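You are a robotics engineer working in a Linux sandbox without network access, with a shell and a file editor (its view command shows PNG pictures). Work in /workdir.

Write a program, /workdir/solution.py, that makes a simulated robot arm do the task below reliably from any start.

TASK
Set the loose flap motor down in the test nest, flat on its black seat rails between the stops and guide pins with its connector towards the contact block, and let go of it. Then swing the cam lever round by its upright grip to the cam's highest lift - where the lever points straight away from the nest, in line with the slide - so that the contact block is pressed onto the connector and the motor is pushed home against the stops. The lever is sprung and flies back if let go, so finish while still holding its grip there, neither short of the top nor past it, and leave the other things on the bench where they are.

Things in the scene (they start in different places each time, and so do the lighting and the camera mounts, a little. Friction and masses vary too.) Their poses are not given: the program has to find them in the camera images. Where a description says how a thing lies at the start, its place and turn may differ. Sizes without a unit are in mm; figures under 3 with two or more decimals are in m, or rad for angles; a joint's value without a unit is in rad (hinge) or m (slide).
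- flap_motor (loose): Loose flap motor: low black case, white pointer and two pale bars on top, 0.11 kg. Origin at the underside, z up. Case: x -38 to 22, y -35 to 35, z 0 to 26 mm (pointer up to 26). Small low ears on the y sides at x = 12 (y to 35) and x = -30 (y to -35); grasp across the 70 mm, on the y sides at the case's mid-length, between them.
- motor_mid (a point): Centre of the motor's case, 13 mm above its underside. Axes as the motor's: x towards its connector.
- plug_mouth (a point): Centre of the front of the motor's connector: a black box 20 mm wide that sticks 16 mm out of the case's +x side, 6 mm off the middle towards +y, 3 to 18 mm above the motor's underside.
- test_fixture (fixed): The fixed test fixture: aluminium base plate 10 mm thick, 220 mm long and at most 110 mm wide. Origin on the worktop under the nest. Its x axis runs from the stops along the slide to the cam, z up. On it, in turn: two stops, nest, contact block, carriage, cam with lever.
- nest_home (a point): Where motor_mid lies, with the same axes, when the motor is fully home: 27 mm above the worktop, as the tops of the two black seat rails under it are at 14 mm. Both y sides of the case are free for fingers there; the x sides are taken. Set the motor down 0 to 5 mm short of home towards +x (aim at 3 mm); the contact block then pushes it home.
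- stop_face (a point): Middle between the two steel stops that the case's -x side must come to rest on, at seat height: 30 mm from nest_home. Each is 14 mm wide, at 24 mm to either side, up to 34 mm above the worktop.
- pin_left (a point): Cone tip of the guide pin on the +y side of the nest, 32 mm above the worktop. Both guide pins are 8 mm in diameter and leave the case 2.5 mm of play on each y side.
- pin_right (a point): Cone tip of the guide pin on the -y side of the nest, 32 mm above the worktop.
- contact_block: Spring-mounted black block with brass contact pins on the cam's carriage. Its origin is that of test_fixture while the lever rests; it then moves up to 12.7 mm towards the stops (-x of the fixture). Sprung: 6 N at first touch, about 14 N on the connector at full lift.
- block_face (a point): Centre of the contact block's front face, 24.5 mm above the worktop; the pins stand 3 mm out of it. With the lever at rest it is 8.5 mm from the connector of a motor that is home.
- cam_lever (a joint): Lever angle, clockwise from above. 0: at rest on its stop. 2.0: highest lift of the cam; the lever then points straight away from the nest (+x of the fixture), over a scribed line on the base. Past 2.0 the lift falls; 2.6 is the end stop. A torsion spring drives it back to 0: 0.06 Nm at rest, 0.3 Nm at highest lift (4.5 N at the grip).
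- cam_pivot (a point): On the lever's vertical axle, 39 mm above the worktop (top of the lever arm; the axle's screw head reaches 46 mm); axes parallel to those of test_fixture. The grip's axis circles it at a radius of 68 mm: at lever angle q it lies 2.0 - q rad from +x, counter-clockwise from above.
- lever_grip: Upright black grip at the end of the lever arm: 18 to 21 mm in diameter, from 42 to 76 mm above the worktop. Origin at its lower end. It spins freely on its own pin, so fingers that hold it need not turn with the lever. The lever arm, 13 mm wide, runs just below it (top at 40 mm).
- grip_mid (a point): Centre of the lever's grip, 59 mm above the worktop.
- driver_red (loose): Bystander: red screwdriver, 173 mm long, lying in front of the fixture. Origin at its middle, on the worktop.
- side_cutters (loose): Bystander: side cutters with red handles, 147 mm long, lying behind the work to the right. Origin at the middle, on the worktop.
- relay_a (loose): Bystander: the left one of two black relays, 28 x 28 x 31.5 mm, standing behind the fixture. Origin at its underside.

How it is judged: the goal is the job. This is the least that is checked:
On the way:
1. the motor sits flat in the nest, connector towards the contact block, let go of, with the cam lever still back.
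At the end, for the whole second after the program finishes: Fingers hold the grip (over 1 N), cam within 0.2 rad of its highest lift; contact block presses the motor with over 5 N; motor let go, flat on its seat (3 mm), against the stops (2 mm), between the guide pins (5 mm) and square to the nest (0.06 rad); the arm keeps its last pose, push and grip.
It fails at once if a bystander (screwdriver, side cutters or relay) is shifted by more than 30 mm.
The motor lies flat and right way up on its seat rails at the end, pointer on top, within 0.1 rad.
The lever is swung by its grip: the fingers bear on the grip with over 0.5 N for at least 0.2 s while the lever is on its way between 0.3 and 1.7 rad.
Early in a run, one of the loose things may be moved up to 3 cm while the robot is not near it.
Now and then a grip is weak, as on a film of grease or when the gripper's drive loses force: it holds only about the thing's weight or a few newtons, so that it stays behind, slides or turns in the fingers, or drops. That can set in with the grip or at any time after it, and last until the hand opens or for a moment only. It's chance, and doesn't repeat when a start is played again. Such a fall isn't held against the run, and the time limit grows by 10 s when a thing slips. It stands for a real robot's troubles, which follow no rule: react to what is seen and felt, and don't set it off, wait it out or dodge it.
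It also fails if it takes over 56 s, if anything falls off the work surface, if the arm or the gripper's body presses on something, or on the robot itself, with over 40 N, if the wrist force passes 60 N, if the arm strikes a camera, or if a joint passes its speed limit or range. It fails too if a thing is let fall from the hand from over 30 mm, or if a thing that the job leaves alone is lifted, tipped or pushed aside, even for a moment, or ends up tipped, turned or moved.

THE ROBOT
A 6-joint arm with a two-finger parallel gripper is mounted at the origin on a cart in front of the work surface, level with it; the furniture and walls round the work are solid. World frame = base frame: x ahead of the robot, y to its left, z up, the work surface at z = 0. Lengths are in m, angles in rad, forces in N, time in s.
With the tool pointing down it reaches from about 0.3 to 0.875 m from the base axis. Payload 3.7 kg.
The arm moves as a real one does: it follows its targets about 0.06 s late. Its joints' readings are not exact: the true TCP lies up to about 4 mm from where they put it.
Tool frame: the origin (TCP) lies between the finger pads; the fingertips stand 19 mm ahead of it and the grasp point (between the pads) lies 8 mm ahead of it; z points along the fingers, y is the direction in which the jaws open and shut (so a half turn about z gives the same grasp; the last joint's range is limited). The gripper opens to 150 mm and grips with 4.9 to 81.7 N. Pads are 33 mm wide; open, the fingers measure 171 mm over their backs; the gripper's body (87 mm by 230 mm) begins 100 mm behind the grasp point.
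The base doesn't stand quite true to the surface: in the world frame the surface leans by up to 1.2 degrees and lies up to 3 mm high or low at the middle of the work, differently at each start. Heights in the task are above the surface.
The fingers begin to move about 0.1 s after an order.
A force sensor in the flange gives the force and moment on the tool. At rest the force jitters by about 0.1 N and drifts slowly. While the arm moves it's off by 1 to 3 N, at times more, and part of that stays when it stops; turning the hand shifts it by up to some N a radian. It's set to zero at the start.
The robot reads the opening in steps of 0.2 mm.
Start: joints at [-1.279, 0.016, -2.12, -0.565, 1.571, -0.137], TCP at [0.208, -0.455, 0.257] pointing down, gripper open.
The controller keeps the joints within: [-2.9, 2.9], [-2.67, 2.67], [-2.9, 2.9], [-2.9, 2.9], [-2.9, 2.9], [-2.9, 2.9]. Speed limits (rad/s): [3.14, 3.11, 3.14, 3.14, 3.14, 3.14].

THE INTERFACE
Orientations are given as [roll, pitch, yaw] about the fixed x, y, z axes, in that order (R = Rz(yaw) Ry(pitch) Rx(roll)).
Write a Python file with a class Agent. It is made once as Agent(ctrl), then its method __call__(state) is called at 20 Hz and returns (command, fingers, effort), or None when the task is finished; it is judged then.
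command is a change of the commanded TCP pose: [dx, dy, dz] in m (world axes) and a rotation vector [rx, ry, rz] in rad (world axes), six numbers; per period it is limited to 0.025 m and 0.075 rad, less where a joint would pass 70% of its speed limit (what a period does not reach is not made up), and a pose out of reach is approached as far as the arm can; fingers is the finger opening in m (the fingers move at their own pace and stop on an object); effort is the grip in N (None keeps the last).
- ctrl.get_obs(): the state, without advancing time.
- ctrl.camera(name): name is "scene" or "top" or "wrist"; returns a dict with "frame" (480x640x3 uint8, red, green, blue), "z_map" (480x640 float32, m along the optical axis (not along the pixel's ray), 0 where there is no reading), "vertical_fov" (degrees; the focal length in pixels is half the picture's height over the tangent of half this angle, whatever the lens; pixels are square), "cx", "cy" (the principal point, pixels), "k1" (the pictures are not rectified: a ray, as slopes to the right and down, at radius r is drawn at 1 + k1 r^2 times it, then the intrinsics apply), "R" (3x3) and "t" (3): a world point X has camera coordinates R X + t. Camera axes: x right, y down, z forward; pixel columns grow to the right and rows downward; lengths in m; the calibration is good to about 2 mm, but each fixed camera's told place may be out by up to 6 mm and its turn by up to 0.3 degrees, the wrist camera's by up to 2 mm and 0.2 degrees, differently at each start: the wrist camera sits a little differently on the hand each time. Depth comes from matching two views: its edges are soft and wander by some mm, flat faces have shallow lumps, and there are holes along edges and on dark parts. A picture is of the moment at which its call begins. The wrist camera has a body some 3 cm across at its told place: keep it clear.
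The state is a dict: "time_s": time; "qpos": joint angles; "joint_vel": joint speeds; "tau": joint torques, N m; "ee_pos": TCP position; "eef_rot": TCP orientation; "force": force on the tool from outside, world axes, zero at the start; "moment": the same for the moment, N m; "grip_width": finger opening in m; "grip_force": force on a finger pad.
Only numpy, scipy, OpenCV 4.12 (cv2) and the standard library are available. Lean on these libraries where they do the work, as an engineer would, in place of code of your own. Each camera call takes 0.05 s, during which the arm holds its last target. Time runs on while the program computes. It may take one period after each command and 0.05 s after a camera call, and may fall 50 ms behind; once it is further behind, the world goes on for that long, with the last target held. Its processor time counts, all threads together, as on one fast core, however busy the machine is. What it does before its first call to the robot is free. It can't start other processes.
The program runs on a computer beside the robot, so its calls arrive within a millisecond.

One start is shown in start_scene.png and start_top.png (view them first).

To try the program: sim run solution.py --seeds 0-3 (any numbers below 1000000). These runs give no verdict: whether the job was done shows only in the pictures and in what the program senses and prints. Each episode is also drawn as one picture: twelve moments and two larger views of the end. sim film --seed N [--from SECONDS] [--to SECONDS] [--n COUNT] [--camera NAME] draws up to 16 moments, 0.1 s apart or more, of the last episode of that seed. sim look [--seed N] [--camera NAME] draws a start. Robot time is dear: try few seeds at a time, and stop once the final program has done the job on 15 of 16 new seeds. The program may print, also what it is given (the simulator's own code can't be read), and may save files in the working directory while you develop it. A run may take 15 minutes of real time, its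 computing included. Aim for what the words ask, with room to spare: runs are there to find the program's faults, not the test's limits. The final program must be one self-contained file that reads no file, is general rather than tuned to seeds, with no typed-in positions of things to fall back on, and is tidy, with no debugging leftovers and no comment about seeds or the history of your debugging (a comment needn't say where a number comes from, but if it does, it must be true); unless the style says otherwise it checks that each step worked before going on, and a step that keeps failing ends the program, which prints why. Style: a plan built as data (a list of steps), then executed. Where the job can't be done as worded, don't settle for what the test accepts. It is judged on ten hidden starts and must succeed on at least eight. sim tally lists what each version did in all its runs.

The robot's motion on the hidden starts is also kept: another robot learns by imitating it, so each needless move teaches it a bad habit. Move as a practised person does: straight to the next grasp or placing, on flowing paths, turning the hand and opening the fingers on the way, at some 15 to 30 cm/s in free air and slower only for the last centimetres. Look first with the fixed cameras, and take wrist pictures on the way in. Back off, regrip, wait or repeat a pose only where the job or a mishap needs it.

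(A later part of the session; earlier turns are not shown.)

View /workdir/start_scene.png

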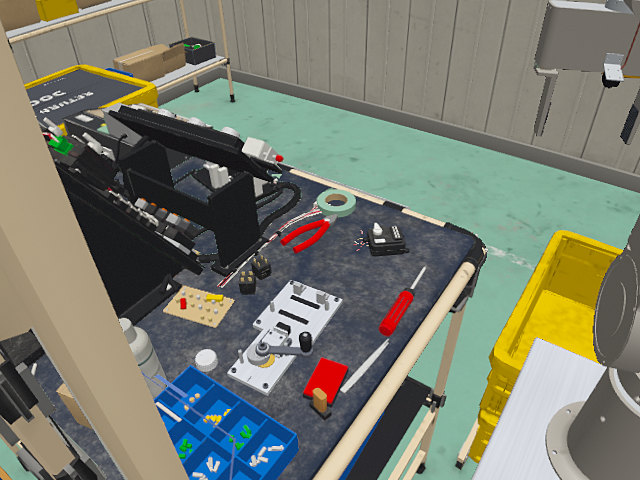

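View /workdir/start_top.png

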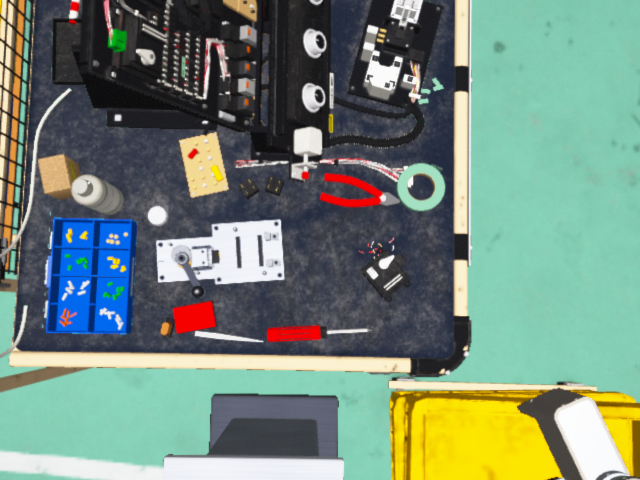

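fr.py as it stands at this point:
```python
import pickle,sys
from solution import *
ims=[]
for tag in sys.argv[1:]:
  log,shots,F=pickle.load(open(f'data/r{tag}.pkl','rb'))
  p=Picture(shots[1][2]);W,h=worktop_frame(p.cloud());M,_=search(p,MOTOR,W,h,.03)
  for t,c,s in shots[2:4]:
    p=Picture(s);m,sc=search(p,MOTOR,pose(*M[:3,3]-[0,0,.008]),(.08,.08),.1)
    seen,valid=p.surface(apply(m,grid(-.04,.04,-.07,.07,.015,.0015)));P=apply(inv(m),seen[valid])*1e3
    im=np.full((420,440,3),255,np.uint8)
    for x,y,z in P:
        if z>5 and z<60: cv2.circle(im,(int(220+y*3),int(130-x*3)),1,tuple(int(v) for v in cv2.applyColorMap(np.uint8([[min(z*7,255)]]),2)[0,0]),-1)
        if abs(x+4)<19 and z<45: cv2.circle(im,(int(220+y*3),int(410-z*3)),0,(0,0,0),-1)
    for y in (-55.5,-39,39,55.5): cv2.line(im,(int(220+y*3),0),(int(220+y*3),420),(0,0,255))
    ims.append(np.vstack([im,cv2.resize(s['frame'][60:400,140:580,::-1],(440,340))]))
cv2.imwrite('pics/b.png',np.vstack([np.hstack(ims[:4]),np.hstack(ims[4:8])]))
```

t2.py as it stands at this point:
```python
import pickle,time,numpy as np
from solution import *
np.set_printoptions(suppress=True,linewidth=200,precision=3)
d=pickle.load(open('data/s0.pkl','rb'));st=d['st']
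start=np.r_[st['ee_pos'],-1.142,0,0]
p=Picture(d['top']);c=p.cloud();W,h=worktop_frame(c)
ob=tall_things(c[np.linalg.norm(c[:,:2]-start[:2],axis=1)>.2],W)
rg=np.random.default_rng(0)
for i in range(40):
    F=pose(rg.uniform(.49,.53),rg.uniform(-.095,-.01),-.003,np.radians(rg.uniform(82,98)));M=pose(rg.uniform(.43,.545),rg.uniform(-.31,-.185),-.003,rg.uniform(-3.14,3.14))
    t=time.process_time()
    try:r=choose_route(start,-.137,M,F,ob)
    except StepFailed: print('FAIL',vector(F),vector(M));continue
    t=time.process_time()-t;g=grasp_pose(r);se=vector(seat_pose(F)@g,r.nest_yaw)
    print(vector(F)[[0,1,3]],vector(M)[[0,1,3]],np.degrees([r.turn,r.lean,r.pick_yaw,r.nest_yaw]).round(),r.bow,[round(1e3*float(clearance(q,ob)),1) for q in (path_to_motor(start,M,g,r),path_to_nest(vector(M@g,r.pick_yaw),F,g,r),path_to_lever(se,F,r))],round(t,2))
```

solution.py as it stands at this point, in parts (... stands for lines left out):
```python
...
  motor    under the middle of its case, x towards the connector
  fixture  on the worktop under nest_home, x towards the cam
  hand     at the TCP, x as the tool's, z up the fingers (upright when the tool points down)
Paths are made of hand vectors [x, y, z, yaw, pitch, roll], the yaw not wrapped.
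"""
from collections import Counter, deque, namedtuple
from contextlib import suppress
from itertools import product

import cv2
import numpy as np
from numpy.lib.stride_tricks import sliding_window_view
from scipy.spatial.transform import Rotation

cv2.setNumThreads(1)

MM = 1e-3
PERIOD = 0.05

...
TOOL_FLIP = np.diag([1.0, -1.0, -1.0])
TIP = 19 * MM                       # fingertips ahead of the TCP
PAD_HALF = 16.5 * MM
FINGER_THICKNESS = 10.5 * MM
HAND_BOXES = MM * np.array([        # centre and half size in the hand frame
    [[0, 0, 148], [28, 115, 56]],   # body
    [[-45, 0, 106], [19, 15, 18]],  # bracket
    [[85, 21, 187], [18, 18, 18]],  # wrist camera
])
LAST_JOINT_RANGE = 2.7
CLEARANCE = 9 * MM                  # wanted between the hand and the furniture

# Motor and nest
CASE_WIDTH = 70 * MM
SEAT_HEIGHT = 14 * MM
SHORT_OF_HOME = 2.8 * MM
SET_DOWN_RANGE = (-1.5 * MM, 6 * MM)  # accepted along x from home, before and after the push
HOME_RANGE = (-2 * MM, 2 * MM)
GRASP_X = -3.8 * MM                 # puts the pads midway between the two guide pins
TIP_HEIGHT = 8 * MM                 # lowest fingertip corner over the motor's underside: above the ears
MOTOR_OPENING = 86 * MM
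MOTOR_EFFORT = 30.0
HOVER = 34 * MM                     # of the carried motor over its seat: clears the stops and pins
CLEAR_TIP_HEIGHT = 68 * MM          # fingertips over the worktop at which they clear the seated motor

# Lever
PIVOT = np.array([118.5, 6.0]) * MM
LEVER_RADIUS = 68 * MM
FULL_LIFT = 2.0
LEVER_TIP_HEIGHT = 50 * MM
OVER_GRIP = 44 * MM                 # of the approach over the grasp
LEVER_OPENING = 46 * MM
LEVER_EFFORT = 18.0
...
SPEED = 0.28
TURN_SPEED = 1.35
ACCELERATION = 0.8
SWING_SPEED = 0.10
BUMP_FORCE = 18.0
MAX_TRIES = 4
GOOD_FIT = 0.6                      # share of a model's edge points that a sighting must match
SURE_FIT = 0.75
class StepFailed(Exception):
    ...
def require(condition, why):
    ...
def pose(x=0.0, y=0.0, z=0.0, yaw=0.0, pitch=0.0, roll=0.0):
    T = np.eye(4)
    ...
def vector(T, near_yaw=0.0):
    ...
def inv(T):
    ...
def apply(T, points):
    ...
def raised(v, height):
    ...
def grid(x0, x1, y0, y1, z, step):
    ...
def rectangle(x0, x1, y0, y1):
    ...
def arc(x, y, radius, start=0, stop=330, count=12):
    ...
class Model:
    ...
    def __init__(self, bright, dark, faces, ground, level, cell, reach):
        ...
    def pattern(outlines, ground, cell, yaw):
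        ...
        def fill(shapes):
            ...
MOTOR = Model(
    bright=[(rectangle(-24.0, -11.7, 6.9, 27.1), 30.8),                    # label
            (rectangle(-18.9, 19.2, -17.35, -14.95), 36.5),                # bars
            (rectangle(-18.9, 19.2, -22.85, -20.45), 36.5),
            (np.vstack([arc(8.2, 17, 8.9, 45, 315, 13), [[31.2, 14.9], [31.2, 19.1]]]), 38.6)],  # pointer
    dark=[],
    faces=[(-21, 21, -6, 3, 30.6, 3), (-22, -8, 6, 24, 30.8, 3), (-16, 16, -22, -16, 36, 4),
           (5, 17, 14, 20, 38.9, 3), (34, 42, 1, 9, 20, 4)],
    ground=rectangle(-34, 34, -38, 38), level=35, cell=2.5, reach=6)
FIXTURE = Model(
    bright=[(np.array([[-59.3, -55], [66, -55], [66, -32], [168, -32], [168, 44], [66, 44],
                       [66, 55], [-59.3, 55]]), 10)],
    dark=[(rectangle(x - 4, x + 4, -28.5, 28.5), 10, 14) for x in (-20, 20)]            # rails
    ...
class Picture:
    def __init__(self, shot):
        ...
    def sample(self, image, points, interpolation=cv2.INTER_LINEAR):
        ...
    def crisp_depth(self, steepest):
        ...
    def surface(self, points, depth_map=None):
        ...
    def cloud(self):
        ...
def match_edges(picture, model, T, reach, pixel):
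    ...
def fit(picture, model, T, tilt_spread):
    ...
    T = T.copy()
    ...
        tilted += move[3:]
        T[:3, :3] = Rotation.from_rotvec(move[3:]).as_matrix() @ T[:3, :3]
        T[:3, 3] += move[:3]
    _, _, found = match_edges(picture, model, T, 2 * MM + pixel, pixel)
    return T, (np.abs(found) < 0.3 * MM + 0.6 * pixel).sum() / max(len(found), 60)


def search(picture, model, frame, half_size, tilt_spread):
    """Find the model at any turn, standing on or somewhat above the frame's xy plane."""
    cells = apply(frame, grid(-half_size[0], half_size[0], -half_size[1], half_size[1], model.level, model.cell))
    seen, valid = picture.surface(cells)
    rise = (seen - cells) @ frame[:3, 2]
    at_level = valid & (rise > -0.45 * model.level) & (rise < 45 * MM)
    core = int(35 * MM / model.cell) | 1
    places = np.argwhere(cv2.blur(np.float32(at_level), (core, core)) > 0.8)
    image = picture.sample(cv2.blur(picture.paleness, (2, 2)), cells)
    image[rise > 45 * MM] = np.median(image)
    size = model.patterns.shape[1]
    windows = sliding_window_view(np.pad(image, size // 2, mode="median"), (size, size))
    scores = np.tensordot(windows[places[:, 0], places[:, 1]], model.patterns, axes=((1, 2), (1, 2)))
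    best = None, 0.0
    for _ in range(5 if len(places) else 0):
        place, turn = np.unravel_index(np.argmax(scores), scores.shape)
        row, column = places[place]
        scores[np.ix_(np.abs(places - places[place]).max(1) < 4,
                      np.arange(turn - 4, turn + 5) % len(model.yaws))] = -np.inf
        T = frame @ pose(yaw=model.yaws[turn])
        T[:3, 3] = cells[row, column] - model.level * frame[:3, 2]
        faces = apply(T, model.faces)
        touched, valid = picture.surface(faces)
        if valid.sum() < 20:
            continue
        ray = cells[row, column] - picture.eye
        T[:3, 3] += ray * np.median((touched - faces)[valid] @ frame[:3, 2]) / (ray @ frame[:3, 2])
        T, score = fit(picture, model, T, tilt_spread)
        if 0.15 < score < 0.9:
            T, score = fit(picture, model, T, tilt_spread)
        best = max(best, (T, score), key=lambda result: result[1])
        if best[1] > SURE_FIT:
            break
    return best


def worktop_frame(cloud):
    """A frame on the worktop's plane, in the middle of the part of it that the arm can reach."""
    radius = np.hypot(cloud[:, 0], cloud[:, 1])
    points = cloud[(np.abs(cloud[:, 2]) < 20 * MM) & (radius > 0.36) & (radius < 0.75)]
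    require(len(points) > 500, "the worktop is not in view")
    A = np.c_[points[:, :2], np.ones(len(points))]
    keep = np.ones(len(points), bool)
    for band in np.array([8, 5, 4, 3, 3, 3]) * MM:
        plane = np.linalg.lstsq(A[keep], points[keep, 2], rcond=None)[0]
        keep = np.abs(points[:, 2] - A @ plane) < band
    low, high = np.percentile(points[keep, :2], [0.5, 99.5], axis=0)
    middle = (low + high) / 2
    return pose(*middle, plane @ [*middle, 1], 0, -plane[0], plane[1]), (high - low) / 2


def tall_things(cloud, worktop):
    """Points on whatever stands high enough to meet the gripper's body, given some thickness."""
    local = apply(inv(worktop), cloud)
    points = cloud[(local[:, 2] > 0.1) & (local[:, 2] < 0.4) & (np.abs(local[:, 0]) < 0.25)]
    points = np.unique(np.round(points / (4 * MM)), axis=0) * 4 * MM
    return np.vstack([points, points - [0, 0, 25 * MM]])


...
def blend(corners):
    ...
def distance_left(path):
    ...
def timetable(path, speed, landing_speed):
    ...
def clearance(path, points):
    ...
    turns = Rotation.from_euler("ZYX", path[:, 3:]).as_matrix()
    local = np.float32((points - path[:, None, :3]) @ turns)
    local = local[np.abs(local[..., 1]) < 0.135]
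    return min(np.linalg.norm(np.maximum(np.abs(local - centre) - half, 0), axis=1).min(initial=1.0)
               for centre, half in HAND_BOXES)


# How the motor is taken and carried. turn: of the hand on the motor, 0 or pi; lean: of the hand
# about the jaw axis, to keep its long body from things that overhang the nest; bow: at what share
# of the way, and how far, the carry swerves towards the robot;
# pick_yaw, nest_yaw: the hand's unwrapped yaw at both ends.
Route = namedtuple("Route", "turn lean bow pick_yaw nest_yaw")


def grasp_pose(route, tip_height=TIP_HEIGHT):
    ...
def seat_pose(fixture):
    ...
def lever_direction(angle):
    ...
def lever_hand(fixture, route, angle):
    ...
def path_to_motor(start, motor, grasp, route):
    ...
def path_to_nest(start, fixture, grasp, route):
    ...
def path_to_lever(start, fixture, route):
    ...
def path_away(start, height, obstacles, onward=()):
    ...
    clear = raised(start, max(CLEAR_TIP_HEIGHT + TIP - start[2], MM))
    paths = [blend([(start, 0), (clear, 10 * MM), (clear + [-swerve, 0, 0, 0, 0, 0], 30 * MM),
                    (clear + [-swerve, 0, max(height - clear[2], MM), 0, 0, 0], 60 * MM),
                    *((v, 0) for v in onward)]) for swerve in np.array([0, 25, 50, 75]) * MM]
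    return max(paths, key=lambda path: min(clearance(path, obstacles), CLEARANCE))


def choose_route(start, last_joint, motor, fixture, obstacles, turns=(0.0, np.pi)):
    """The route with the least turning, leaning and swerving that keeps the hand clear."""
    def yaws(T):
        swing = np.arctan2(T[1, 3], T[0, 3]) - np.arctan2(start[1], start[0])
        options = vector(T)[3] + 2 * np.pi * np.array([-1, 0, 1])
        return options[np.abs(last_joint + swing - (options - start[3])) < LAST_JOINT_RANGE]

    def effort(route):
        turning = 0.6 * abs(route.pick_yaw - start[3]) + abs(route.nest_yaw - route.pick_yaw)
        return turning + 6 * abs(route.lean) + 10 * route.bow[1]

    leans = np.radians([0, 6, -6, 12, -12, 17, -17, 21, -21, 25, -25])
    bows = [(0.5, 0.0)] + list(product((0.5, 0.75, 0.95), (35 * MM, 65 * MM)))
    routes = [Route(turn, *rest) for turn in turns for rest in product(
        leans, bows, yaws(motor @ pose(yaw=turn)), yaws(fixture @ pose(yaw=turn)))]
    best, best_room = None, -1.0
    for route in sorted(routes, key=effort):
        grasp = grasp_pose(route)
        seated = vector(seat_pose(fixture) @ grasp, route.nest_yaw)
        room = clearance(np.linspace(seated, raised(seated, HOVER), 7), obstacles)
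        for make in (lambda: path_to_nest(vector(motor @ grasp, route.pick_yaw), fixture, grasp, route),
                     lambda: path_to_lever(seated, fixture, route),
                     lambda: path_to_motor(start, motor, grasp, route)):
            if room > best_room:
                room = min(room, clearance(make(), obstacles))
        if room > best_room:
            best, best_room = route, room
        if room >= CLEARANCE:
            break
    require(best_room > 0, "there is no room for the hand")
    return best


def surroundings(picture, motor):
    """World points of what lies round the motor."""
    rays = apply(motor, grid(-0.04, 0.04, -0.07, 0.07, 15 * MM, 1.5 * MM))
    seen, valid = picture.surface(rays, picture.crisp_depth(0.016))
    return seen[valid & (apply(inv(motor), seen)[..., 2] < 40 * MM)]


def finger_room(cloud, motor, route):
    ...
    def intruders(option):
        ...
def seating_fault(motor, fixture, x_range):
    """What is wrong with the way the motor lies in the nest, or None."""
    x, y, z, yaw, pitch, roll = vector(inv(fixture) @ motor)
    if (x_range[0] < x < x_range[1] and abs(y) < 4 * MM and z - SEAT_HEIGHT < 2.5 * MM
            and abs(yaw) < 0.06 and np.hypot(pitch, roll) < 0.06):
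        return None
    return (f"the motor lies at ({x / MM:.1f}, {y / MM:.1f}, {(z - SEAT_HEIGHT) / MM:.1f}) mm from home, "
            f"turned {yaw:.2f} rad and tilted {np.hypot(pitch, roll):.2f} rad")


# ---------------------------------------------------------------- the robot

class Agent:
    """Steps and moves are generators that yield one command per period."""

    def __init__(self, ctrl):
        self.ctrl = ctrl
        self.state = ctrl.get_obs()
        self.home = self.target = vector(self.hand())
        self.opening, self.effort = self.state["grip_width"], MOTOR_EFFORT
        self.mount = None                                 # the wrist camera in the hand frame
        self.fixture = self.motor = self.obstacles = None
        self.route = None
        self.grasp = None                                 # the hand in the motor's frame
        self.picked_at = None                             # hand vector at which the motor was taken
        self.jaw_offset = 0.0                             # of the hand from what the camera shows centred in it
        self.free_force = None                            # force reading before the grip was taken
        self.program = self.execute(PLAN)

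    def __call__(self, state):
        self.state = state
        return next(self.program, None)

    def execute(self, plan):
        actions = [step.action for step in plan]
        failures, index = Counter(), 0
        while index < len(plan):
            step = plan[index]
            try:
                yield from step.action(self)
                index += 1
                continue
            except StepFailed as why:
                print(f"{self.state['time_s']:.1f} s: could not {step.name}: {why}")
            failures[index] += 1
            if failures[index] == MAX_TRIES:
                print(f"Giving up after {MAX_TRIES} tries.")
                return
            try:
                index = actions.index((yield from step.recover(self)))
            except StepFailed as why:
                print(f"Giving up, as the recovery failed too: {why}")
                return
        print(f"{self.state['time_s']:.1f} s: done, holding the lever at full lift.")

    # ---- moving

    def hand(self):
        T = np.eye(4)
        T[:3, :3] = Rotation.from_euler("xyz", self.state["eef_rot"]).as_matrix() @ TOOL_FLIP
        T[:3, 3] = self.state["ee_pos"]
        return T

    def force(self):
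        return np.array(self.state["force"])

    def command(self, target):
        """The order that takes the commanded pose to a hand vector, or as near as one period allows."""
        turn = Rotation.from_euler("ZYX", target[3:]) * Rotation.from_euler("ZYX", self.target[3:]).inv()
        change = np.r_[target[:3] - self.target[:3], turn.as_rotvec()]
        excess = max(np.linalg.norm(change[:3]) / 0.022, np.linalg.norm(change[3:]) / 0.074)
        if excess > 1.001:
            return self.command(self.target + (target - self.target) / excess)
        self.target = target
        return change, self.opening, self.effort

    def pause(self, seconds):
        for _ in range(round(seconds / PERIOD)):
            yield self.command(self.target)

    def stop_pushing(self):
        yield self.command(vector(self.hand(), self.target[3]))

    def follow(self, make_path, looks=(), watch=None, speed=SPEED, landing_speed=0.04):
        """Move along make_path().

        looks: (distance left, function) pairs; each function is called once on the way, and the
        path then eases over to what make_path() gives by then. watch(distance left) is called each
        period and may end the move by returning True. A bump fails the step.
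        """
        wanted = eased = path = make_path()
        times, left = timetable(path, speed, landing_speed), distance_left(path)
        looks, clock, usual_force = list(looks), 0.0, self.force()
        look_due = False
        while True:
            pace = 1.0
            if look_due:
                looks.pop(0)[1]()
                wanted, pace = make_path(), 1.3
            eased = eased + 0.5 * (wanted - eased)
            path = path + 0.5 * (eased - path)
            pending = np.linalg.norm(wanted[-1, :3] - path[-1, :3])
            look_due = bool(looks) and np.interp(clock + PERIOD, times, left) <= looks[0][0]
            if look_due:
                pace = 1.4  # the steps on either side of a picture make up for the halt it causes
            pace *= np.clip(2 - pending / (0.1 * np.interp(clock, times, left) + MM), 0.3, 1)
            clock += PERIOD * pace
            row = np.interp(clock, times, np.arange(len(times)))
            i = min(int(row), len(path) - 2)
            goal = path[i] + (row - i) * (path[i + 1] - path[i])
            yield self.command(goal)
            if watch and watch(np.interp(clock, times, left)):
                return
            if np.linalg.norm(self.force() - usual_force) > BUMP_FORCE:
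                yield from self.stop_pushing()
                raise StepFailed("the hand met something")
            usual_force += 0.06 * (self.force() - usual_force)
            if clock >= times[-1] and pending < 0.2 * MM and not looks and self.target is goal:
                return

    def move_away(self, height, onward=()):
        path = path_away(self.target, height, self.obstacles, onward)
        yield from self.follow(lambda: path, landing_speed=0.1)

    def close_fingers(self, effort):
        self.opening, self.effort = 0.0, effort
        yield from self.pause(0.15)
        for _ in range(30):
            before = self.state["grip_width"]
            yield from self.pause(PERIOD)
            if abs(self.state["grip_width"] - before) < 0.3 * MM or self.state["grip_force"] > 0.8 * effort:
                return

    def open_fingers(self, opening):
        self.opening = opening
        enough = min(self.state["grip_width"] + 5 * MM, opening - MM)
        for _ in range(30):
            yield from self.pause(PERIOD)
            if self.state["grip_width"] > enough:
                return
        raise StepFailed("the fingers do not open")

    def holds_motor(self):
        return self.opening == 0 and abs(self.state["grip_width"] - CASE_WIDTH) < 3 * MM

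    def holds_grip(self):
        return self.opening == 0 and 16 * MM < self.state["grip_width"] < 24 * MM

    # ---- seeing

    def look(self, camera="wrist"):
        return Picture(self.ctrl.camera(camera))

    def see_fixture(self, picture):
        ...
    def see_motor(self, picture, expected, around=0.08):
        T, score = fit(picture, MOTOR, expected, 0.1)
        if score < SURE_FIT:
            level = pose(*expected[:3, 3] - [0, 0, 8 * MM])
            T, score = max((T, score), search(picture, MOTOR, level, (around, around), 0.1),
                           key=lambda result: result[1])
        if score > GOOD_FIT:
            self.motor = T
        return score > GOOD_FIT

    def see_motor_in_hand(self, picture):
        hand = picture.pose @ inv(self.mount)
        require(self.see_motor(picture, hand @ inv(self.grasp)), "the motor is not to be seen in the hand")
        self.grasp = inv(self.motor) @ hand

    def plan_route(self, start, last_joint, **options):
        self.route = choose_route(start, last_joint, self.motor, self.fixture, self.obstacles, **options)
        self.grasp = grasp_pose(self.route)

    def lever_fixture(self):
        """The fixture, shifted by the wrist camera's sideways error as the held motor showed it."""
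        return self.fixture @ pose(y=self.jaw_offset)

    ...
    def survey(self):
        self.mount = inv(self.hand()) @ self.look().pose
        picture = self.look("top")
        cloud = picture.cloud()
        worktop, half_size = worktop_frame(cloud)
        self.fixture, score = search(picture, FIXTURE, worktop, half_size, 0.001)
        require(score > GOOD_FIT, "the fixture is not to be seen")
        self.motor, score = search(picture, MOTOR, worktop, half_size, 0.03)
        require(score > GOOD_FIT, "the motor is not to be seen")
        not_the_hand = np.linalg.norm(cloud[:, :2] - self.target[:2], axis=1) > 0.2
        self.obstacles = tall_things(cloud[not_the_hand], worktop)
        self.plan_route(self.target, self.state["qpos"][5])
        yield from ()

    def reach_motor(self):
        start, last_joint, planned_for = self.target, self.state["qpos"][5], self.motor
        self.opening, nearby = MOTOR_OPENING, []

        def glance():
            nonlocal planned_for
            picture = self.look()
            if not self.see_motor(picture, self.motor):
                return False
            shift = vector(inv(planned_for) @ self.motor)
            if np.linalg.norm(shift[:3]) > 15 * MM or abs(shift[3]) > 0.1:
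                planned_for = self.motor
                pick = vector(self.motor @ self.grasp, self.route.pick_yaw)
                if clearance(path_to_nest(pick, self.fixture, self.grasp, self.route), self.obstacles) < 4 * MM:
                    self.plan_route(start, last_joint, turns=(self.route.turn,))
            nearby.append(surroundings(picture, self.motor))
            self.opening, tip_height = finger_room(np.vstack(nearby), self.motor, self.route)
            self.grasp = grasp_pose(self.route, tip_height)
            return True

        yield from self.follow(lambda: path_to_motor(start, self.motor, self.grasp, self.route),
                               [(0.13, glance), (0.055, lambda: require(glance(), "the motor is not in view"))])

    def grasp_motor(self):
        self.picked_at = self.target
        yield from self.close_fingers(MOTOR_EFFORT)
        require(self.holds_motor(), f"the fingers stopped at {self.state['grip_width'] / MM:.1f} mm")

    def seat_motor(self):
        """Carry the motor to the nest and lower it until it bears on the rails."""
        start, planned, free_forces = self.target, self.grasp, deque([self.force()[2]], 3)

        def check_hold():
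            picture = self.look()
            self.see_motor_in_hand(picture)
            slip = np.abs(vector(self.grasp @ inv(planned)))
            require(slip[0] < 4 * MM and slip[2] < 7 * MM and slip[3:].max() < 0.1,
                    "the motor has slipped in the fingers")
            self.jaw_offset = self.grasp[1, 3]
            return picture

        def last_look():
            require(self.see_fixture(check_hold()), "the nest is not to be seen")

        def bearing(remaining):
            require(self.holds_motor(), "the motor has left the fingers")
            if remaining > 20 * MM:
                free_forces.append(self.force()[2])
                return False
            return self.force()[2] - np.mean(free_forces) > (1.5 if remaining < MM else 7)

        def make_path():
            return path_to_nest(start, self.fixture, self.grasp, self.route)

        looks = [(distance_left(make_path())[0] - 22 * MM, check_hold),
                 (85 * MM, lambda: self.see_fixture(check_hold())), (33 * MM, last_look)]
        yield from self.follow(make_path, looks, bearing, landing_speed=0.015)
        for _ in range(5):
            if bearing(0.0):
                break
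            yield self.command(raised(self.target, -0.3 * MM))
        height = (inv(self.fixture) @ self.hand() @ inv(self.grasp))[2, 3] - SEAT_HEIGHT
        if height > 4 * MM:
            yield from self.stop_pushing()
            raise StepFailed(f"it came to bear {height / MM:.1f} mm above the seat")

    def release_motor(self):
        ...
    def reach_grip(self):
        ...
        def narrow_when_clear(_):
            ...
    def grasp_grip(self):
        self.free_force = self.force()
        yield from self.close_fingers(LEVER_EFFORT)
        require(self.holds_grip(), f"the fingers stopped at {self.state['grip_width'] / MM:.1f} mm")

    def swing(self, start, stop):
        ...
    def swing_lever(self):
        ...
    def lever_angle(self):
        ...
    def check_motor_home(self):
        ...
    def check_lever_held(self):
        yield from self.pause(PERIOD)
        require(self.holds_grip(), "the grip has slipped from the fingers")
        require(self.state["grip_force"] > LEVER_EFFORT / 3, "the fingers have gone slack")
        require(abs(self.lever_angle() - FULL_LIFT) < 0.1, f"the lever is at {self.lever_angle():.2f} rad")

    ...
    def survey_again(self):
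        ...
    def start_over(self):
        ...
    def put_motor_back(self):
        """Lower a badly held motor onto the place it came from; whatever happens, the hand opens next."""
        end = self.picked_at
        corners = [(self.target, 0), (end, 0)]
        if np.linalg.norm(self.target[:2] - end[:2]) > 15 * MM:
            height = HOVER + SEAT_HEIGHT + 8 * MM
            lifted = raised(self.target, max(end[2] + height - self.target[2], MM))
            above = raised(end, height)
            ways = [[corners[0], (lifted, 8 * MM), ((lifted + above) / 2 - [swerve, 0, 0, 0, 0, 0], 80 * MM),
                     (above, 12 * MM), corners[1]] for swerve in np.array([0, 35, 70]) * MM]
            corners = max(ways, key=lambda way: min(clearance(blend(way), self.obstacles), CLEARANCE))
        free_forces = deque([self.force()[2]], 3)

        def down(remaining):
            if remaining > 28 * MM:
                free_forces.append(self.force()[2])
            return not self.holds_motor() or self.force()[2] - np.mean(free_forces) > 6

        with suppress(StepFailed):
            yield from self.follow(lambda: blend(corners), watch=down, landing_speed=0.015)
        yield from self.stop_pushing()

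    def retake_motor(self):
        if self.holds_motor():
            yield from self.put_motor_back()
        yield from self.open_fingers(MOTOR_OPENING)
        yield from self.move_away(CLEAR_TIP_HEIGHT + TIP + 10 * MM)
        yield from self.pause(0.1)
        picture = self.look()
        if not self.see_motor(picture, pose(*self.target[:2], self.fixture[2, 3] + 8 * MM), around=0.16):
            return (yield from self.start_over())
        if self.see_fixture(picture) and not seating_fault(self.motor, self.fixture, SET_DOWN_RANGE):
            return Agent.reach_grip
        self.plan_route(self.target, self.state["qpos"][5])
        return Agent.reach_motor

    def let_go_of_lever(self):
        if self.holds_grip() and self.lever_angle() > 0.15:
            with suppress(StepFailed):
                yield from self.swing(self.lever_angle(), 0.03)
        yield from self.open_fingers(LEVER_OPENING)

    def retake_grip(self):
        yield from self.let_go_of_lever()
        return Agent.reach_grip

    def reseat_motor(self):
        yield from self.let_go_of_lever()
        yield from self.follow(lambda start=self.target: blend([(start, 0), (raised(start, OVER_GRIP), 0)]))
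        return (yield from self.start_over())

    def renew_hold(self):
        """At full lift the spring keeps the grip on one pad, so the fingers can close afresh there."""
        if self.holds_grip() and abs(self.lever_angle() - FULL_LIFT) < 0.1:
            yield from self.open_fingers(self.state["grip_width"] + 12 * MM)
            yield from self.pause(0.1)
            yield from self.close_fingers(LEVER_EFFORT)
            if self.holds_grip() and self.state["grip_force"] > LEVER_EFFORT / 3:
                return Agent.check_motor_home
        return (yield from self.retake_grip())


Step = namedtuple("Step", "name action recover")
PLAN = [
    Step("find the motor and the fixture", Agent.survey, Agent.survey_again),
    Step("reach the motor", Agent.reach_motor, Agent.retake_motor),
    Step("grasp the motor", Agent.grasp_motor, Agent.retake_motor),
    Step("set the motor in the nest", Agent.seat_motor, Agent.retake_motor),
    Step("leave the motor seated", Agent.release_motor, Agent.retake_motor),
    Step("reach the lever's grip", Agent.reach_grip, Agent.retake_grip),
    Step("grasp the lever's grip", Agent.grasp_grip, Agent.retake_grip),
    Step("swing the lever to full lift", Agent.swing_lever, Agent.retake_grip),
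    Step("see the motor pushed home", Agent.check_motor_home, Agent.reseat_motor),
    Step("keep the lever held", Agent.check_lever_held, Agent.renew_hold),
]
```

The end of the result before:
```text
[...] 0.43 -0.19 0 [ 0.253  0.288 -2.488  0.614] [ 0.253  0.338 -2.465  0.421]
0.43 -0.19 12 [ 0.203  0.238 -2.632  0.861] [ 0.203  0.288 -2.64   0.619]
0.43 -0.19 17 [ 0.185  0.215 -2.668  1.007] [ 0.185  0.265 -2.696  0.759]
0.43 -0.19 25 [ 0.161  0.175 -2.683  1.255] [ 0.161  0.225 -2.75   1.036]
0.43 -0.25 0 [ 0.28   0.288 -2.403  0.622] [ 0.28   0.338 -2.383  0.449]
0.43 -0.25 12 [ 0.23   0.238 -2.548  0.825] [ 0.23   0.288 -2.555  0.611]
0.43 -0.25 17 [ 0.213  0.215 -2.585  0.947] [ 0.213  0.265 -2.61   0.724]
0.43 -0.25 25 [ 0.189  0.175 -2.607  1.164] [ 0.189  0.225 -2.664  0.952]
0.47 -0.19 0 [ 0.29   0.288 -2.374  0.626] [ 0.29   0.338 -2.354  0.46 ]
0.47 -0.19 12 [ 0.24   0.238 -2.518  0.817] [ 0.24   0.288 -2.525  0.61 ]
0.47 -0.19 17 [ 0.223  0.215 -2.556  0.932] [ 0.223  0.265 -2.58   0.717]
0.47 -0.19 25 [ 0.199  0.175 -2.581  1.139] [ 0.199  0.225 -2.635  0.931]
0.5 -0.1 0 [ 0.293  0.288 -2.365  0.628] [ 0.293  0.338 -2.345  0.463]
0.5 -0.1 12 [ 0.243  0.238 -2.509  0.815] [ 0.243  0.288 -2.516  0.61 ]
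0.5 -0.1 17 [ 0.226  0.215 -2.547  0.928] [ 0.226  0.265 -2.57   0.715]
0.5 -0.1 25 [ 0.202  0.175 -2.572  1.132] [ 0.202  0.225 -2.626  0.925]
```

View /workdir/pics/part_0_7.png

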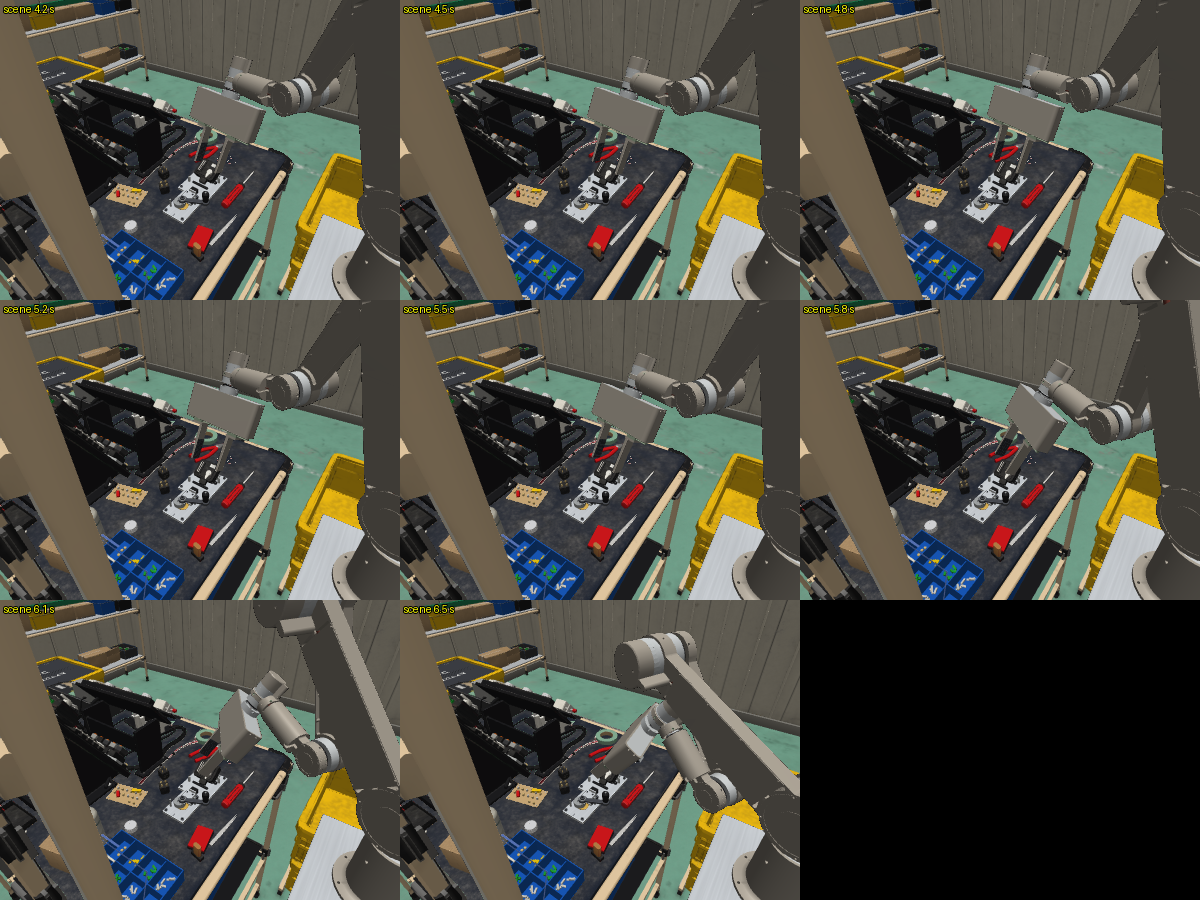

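```bash
cd /workdir; python3 - <<'E'
s=open('solution.py').read()
def rep(a,b):
    global s
    assert s.count(a)==1,a
    s=s.replace(a,b)
def between(a,b,new):
    global s
    i=s.index(a); j=s.index(b,i) if b else len(s)
    s=s[:i]+new+s[j:]
rep("# Hand\n","""# Arm
SHOULDER_HEIGHT, UPPER_ARM, FOREARM, WRIST_LINK, SIDE_OFFSET, TOOL_LENGTH = 0.275, 0.416, 0.327, 0.213, 0.068, 0.258
ELBOW_FOLD, WRIST_FOLD = -2.66, -2.25  # joints 3 and 4: as far as the arm may fold up
LAST_JOINT_RANGE = 2.78

# Hand
""")
rep("LAST_JOINT_RANGE = 2.7\n","")
rep("CLEAR_TIP_HEIGHT = 68 * MM          # fingertips over the worktop at which they clear the seated motor","CLEAR_TIP_HEIGHT = 75 * MM          # fingertips over the worktop at which they clear the motor")
rep("def worktop_frame(",'''def search_aslant(picture, fixture):
    """Find a motor that has come to rest leaning on the fixture: the largest dark thing standing over it."""
    rays = apply(fixture, grid(-0.14, 0.12, -0.1, 0.1, 45 * MM, 2.5 * MM))
    seen, valid = picture.surface(rays, picture.crisp_depth(0.03))
    height = apply(inv(fixture), seen)[..., 2]
    high = valid & (height > 30 * MM) & (height < 72 * MM) & (picture.sample(picture.paleness, rays) < 100)
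    labels, count = ndimage.label(ndimage.binary_closing(high, iterations=2))
    best = None, 0.0
    if count:
        body = seen[high & (labels == 1 + np.argmax(np.bincount(labels.ravel())[1:]))]
        for towards in np.radians(np.arange(0, 360, 45)) if len(body) > 120 else ():
            frame = pose(*body.mean(0), towards + vector(fixture)[3], 0.5) @ pose(z=-25 * MM)
            best = max(best, search(picture, MOTOR, frame, (0.045, 0.045), 0.3), key=by_score)
            if best[1] > 0.85:
                break
    return best


def worktop_frame(''')
s=s.replace("key=lambda result: result[1]","key=by_score")
rep("def search(picture","by_score = itemgetter(1)\n\n\ndef search(picture")
rep("from itertools import product\n","from itertools import product\nfrom operator import itemgetter\n")
rep("from scipy.spatial","from scipy import ndimage\nfrom scipy.spatial")
rep("(local[:, 2] > 0.1) &","(local[:, 2] > 0.06) &")
rep("# How the motor is taken",'''def within_reach(path):
    """Whether the arm can follow a path without folding up on itself or winding up its last joint."""
    axes = Rotation.from_euler("ZYX", path[:, 3:]).as_matrix()
    forward, up = axes[..., 0], axes[..., 2]
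    x, y, z = (path[:, :3] + TOOL_LENGTH * up).T
    radius = np.sqrt(x ** 2 + y ** 2 - SIDE_OFFSET ** 2)
    base = np.arctan2(y, x) - np.arctan2(SIDE_OFFSET, radius)
    link = np.cross(np.c_[-np.sin(base), np.cos(base), 0 * base], up)
    slope = np.arctan2(link[:, 0] * np.cos(base) + link[:, 1] * np.sin(base), link[:, 2])
    out, high = radius - WRIST_LINK * np.sin(slope), z - WRIST_LINK * np.cos(slope) - SHOULDER_HEIGHT
    bend = (out ** 2 + high ** 2 - UPPER_ARM ** 2 - FOREARM ** 2) / (2 * UPPER_ARM * FOREARM)
    elbow = -np.arccos(np.clip(bend, -1, 1))
    shoulder = np.arctan2(out, high) + np.arctan2(FOREARM * np.sin(elbow), UPPER_ARM + FOREARM * np.cos(elbow))
    last = np.arctan2((np.cross(forward, link) * up).sum(1), (forward * link).sum(1))
    last += 2 * np.pi * np.round((base - path[:, 3] - last) / (2 * np.pi))
    return (bend.max() < 0.95 and elbow.min() > ELBOW_FOLD and (slope - shoulder + elbow).min() > WRIST_FOLD
            and np.abs(last).max() < LAST_JOINT_RANGE)


# How the motor is taken''')
between("def choose_route(","def surroundings",'''def choose_route(start, motor, fixture, obstacles, turns=(0.0, np.pi)):
    """The route with the least turning, leaning and swerving that keeps the hand clear."""
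    def yaws(T):
        options = vector(T)[3] + 2 * np.pi * np.array([-1, 0, 1])
        return options[np.abs(options - np.arctan2(T[1, 3], T[0, 3])) < np.pi]

    def effort(route):
        turning = 0.6 * abs(route.pick_yaw - start[3]) + abs(route.nest_yaw - route.pick_yaw)
        return turning + 6 * abs(route.lean) + 10 * route.bow[1]

    @cache
    def room_at_nest(turn, lean, nest_yaw):
        route = Route(turn, lean, None, None, nest_yaw)
        seated = vector(seat_pose(fixture) @ grasp_pose(route), nest_yaw)
        return clearance(path_to_lever(seated, fixture, route), obstacles)

    leans = np.radians([0, 6, -6, 12, -12, 17, -17, 21, -21, 25, -25, 29, -29])
    bows = [(0.5, 0.0), *product((0.5, 0.75, 0.95), (35 * MM, 65 * MM))]
    routes = [Route(turn, *rest) for turn in turns for rest in product(
        leans, bows, yaws(motor @ pose(yaw=turn)), yaws(fixture @ pose(yaw=turn)))]
    best, best_room = None, 0.0
    for route in sorted(routes, key=effort):
        room = room_at_nest(route.turn, route.lean, route.nest_yaw)
        if room <= best_room:
            continue
        grasp = grasp_pose(route)
        reach = path_to_motor(start, motor, grasp, route)
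        for path in (path_to_nest(reach[-1], fixture, grasp, route), reach[8:]):
            if room > best_room:
                room = min(room, clearance(path, obstacles)) if within_reach(path) else 0.0
        if room > best_room:
            best, best_room = route, room
        if room >= CLEARANCE:
            break
    require(best, "there is no room for the hand")
    return best


''')
rep("from itertools","from functools import cache\nfrom itertools")
rep('''    def open_fingers(self, opening):
        self.opening = opening
        enough = min(self.state["grip_width"] + 5 * MM, opening - MM)''','''    def open_fingers(self, opening, fully=False):
        self.opening = opening
        enough = opening - 2 * MM if fully else min(self.state["grip_width"] + 5 * MM, opening - 2 * MM)''')
rep('''            T, score = max((T, score), search(picture, MOTOR, level, (around, around), 0.1),
                           key=by_score)
''','''            T, score = max((T, score), search(picture, MOTOR, level, (around, around), 0.1), key=by_score)
        if score < SURE_FIT:
            T, score = max((T, score), search_aslant(picture, self.fixture), key=by_score)
''')
rep('''        self.motor, score = search(picture, MOTOR, worktop, half_size, 0.03)
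''','''        self.motor, score = search(picture, MOTOR, worktop, half_size, 0.03)
        if score < 0.9:
            self.motor, score = max((self.motor, score), search_aslant(picture, self.fixture), key=by_score)
''')
rep('''    def plan_route(self, start, last_joint, **options):
        self.route = choose_route(start, last_joint, self.motor, self.fixture, self.obstacles, **options)
        self.grasp = grasp_pose(self.route)''','''    def plan_route(self, start, **options):
        self.route = choose_route(start, self.motor, self.fixture, self.obstacles, **options)
        self.grasp = grasp_pose(self.route)''')
s=s.replace('self.plan_route(self.target, self.state["qpos"][5])','self.plan_route(self.target)')
rep('start, last_joint, planned_for = self.target, self.state["qpos"][5], self.motor','start, planned_for = self.target, self.motor')
rep('''            if np.linalg.norm(shift[:3]) > 15 * MM or abs(shift[3]) > 0.1:
                planned_for = self.motor
                pick = vector(self.motor @ self.grasp, self.route.pick_yaw)
                if clearance(path_to_nest(pick, self.fixture, self.grasp, self.route), self.obstacles) < 4 * MM:
                    self.plan_route(start, last_joint, turns=(self.route.turn,))
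''','''            if np.linalg.norm(shift[:3]) > 15 * MM or np.abs(shift[3:]).max() > 0.1:
                planned_for = self.motor
                pick = vector(self.motor @ self.grasp, self.route.pick_yaw)
                carry = path_to_nest(pick, self.fixture, self.grasp, self.route)
                if not within_reach(carry) or clearance(carry, self.obstacles) < 3 * MM:
                    self.plan_route(start, turns=(self.route.turn,))
''')
rep('''        self.picked_at = self.target
''','''        self.picked_at, self.planned_grasp = self.target, self.grasp
''')
rep('''        require(self.holds_motor(), f"the fingers stopped at {self.state['grip_width'] / MM:.1f} mm")
''','''        require(self.holds_motor(), f"the fingers stopped at {self.state['grip_width'] / MM:.1f} mm")
        require(not self.slack(), "the fingers are slack")
''')
rep('''        require(self.holds_grip(), f"the fingers stopped at {self.state['grip_width'] / MM:.1f} mm")
''','''        require(self.holds_grip(), f"the fingers stopped at {self.state['grip_width'] / MM:.1f} mm")
        require(not self.slack(), "the fingers are slack")
''')
rep('''require(self.state["grip_force"] > LEVER_EFFORT / 3, "the''','''require(not self.slack(), "the''')
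rep('''self.holds_grip() and self.state["grip_force"] > LEVER_EFFORT / 3:''','''self.holds_grip() and not self.slack():''')
rep("    # ---- seeing",'''    def slack(self):
        return self.state["grip_force"] < self.effort / 3

    # ---- seeing''')
rep("start, planned, free_forces = self.target, self.grasp, deque","start, free_forces = self.target, deque")
rep("inv(planned))","inv(self.planned_grasp))")
rep('''        self.grasp = None                                 # the hand in the motor's frame
''','''        self.grasp = self.planned_grasp = None            # the hand in the motor's frame
''')
rep('''            return not self.holds_motor() or self.force()[2] - np.mean(free_forces) > 6''','''            return abs(self.state["grip_width"] - width) > 4 * MM or self.force()[2] - np.mean(free_forces) > 6''')
rep('''        free_forces = deque([self.force()[2]], 3)

        def down''','''        width, free_forces = self.state["grip_width"], deque([self.force()[2]], 3)

        def down''')
between("    def retake_motor(","    def let_go_of_lever",'''    def retake_motor(self):
        def seated(picture):
            return self.see_fixture(picture) and not seating_fault(self.motor, self.fixture, SET_DOWN_RANGE)

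        if self.opening == 0:
            width = self.state["grip_width"]
            yield from self.pause(0.1)
            if width > 15 * MM and abs(self.state["grip_width"] - width) < MM:
                yield from self.put_motor_back()
            yield from self.open_fingers(MOTOR_OPENING, fully=True)
            picture = self.look()
            if self.see_motor(picture, self.motor):
                if seated(picture):
                    return Agent.reach_grip
                self.grasp = self.planned_grasp
                again = vector(self.motor @ self.grasp, self.target[3])
                if (np.abs(again - self.picked_at) < [5 * MM] * 3 + [0.08] * 3).all():
                    corners = [(self.target, 0), (raised(again, max(self.target[2] - again[2], 0)), 5 * MM), (again, 0)]
                    yield from self.follow(lambda: blend(corners))
                    return Agent.grasp_motor
        self.opening = MOTOR_OPENING
        yield from self.move_away(CLEAR_TIP_HEIGHT + TIP + 10 * MM)
        yield from self.pause(0.1)
        picture = self.look()
        if not self.see_motor(picture, pose(*self.target[:2], self.fixture[2, 3] + 8 * MM), around=0.16):
            return (yield from self.start_over())
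        if seated(picture):
            return Agent.reach_grip
        self.plan_route(self.target)
        return Agent.reach_motor

''')
open('solution.py','w').write(s)
E
cat > t3.py <<'E'
import pickle,time,glob,numpy as np
import solution
from solution import *
np.set_printoptions(suppress=True,linewidth=200,precision=3)
sc=np.array([1e3]*3+[57.3]*3)
for tag,ts in (('6282816',(4.58,7.33,9.42,9.77,10.12,14.84,15.19)),('6292307',(5.42,10.6)),('6261395',(1.84,))):
    log,shots,F=pickle.load(open(f'data/r{tag}.pkl','rb'))
    for t,c,s in shots:
        if min(abs(t-x) for x in ts)<.02:
            p=Picture(s);t0=time.process_time();m,score=search_aslant(p,F)
            print(t,c,round(score,2),None if m is None else (vector(inv(F)@m)*sc).round(1),round(time.process_time()-t0,2))
# IK check
for f in ['data/r5882836.pkl','data/r5859404.pkl']:
    log=pickle.load(open(f,'rb'))[0];path=np.array([l[1] for l in log]);q=np.array([l[0]['qpos'] for l in log])
    for name,v in(('ELBOW_FOLD',q[:,2].min()),('WRIST_FOLD',q[:,3].min()),('LAST_JOINT_RANGE',abs(q[:,5]).max())):
        old=getattr(solution,name);r=[]
        for d in(-.03,.03): setattr(solution,name,v+d);r.append(within_reach(path))
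        setattr(solution,name,old);print(name,r)
d=pickle.load(open('data/s0.pkl','rb'));st=d['st']
start=np.r_[st['ee_pos'],-1.142,0,0]
p=Picture(d['top']);c=p.cloud();W,h=worktop_frame(c)
ob=tall_things(c[np.linalg.norm(c[:,:2]-start[:2],axis=1)>.2],W); ob=ob[(ob[:,0]>.56)|(ob[:,1]>.2)]
rg=np.random.default_rng(1)
for mode in('bench','stops','nest'):
  res=[]
  for i in range(150 if mode=='bench' else 40):
    F=pose(rg.uniform(.49,.53),rg.uniform(-.095,-.01),-.003,np.radians(rg.uniform(82,98)));M=pose(rg.uniform(.42,.55),rg.uniform(-.31,-.185),-.003,rg.uniform(-3.14,3.14))
    s0=start
    try:
      t=time.process_time();r=choose_route(s0,M,F,ob)
      if mode!='bench':
        g=grasp_pose(r);path=path_to_nest(vector(M@g,r.pick_yaw),F,g,r);s0=path_away(path[np.argmin(abs(distance_left(path)-.07))],.104,ob)[-1]
        M=F@(pose(-.027,0,.032,rg.uniform(-.3,.3),.55) if mode=='stops' else pose(.002,-.005,.018,rg.uniform(-.3,.3)))
        t=time.process_time();r=choose_route(s0,M,F,ob)
    except StepFailed: print('FAIL',mode,vector(F),vector(M));continue
    t=time.process_time()-t;g=grasp_pose(r);se=vector(seat_pose(F)@g,r.nest_yaw)
    res.append([abs(r.lean)*57.3,abs(r.pick_yaw-s0[3])*57.3,abs(r.pick_yaw-r.nest_yaw)*57.3,min(1e3*float(clearance(q,ob)) for q in (path_to_motor(s0,M,g,r),path_to_nest(vector(M@g,r.pick_yaw),F,g,r),path_to_lever(se,F,r))),t])
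  print(mode,len(res));print(np.percentile(res,[0,5,50,95,100],axis=0))
E
export OMP_NUM_THREADS=1 OPENBLAS_NUM_THREADS=1; python3 t3.py
```

```text
4.5833 wrist 0.82 [-27.1  -0.9  32.5   0.3  32.4  -0.1] 0.75
7.3333 wrist 0.14 [ -59.7   26.8   18.4 -108.    -2.1  -15.8] 0.06
7.3333 top 0.96 [-26.2  -7.3  29.6  -0.   34.5  -2. ] 0.02
9.4167 wrist 0.73 [-26.4  -1.2  31.5  -0.5  31.9  -0.2] 0.88
9.7667 wrist 0.78 [-27.5  -0.5  32.5   0.7  32.    0.6] 0.8
10.1167 wrist 0.81 [-27.3  -0.2  32.5   0.7  32.3   0.7] 0.73
14.8417 wrist 0.74 [-26.2  -1.1  31.5  -0.3  32.    0.1] 0.78
15.1917 wrist 0.77 [-27.7  -0.7  32.8   0.7  32.2   0.3] 0.59
5.425 wrist 0.27 [ -7.7  11.8  13.4 -71.1 -11.8  -5.2] 0.58
10.6 wrist 0.95 [ 8.7 -1.5 14.4 15.6 -0.4 -0. ] 0.2
1.8417 wrist 0.0 None 0.01
ELBOW_FOLD [np.True_, np.False_]
WRIST_FOLD [np.True_, np.False_]
LAST_JOINT_RANGE [np.False_, np.True_]
ELBOW_FOLD [np.True_, np.False_]
WRIST_FOLD [np.True_, np.False_]
LAST_JOINT_RANGE [np.False_, np.True_]
FAIL bench [ 0.523 -0.075 -0.003  1.655  0.     0.   ] [ 0.504 -0.21  -0.003 -0.622  0.     0.   ]
bench 149
[[  0.      0.509   0.56    0.349   0.008]
 [  0.      4.761   6.987   7.668   0.014]
 [ 12.001  54.523  90.982  11.815   0.051]
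 [ 25.002 139.033 187.52   19.      0.274]
 [ 29.002 175.646 215.723  21.768   0.573]]
FAIL stops [ 0.513 -0.064 -0.003  1.494  0.     0.   ] [ 0.511 -0.091  0.029  1.205  0.55  -0.   ]
FAIL stops [ 0.503 -0.077 -0.003  1.567  0.     0.   ] [ 0.503 -0.104  0.029  1.543  0.55   0.   ]
FAIL stops [ 0.512 -0.068 -0.003  1.706  0.     0.   ] [ 0.516 -0.095  0.029  1.955  0.55   0.   ]
FAIL stops [ 0.504 -0.06  -0.003  1.534  0.     0.   ] [ 0.503 -0.087  0.029  1.505  0.55   0.   ]
FAIL stops [ 0.514 -0.086 -0.003  1.477  0.     0.   ] [ 0.512 -0.113  0.029  1.524  0.55   0.   ]
stops 35
[[  0.      1.038   0.511   4.435   0.005]
 [  0.      1.453   1.155   7.861   0.007]
 [ 12.001  15.281   9.423  13.531   0.018]
 [ 22.202  48.414  16.675  21.883   0.111]
 [ 25.002 148.542  17.17   23.539   0.775]]
FAIL nest [ 0.528 -0.075 -0.003  1.566  0.     0.   ] [ 0.533 -0.073  0.015  1.349  0.     0.   ]
nest 39
[[  0.      0.904   0.328   0.      0.01 ]
 [  5.4     2.099   0.473   2.783   0.016]
 [ 25.002  14.469   8.674  10.187   0.114]
 [ 29.002 162.654  16.246  15.584   0.478]
 [ 29.002 189.411  16.797  19.45    0.568]]
```

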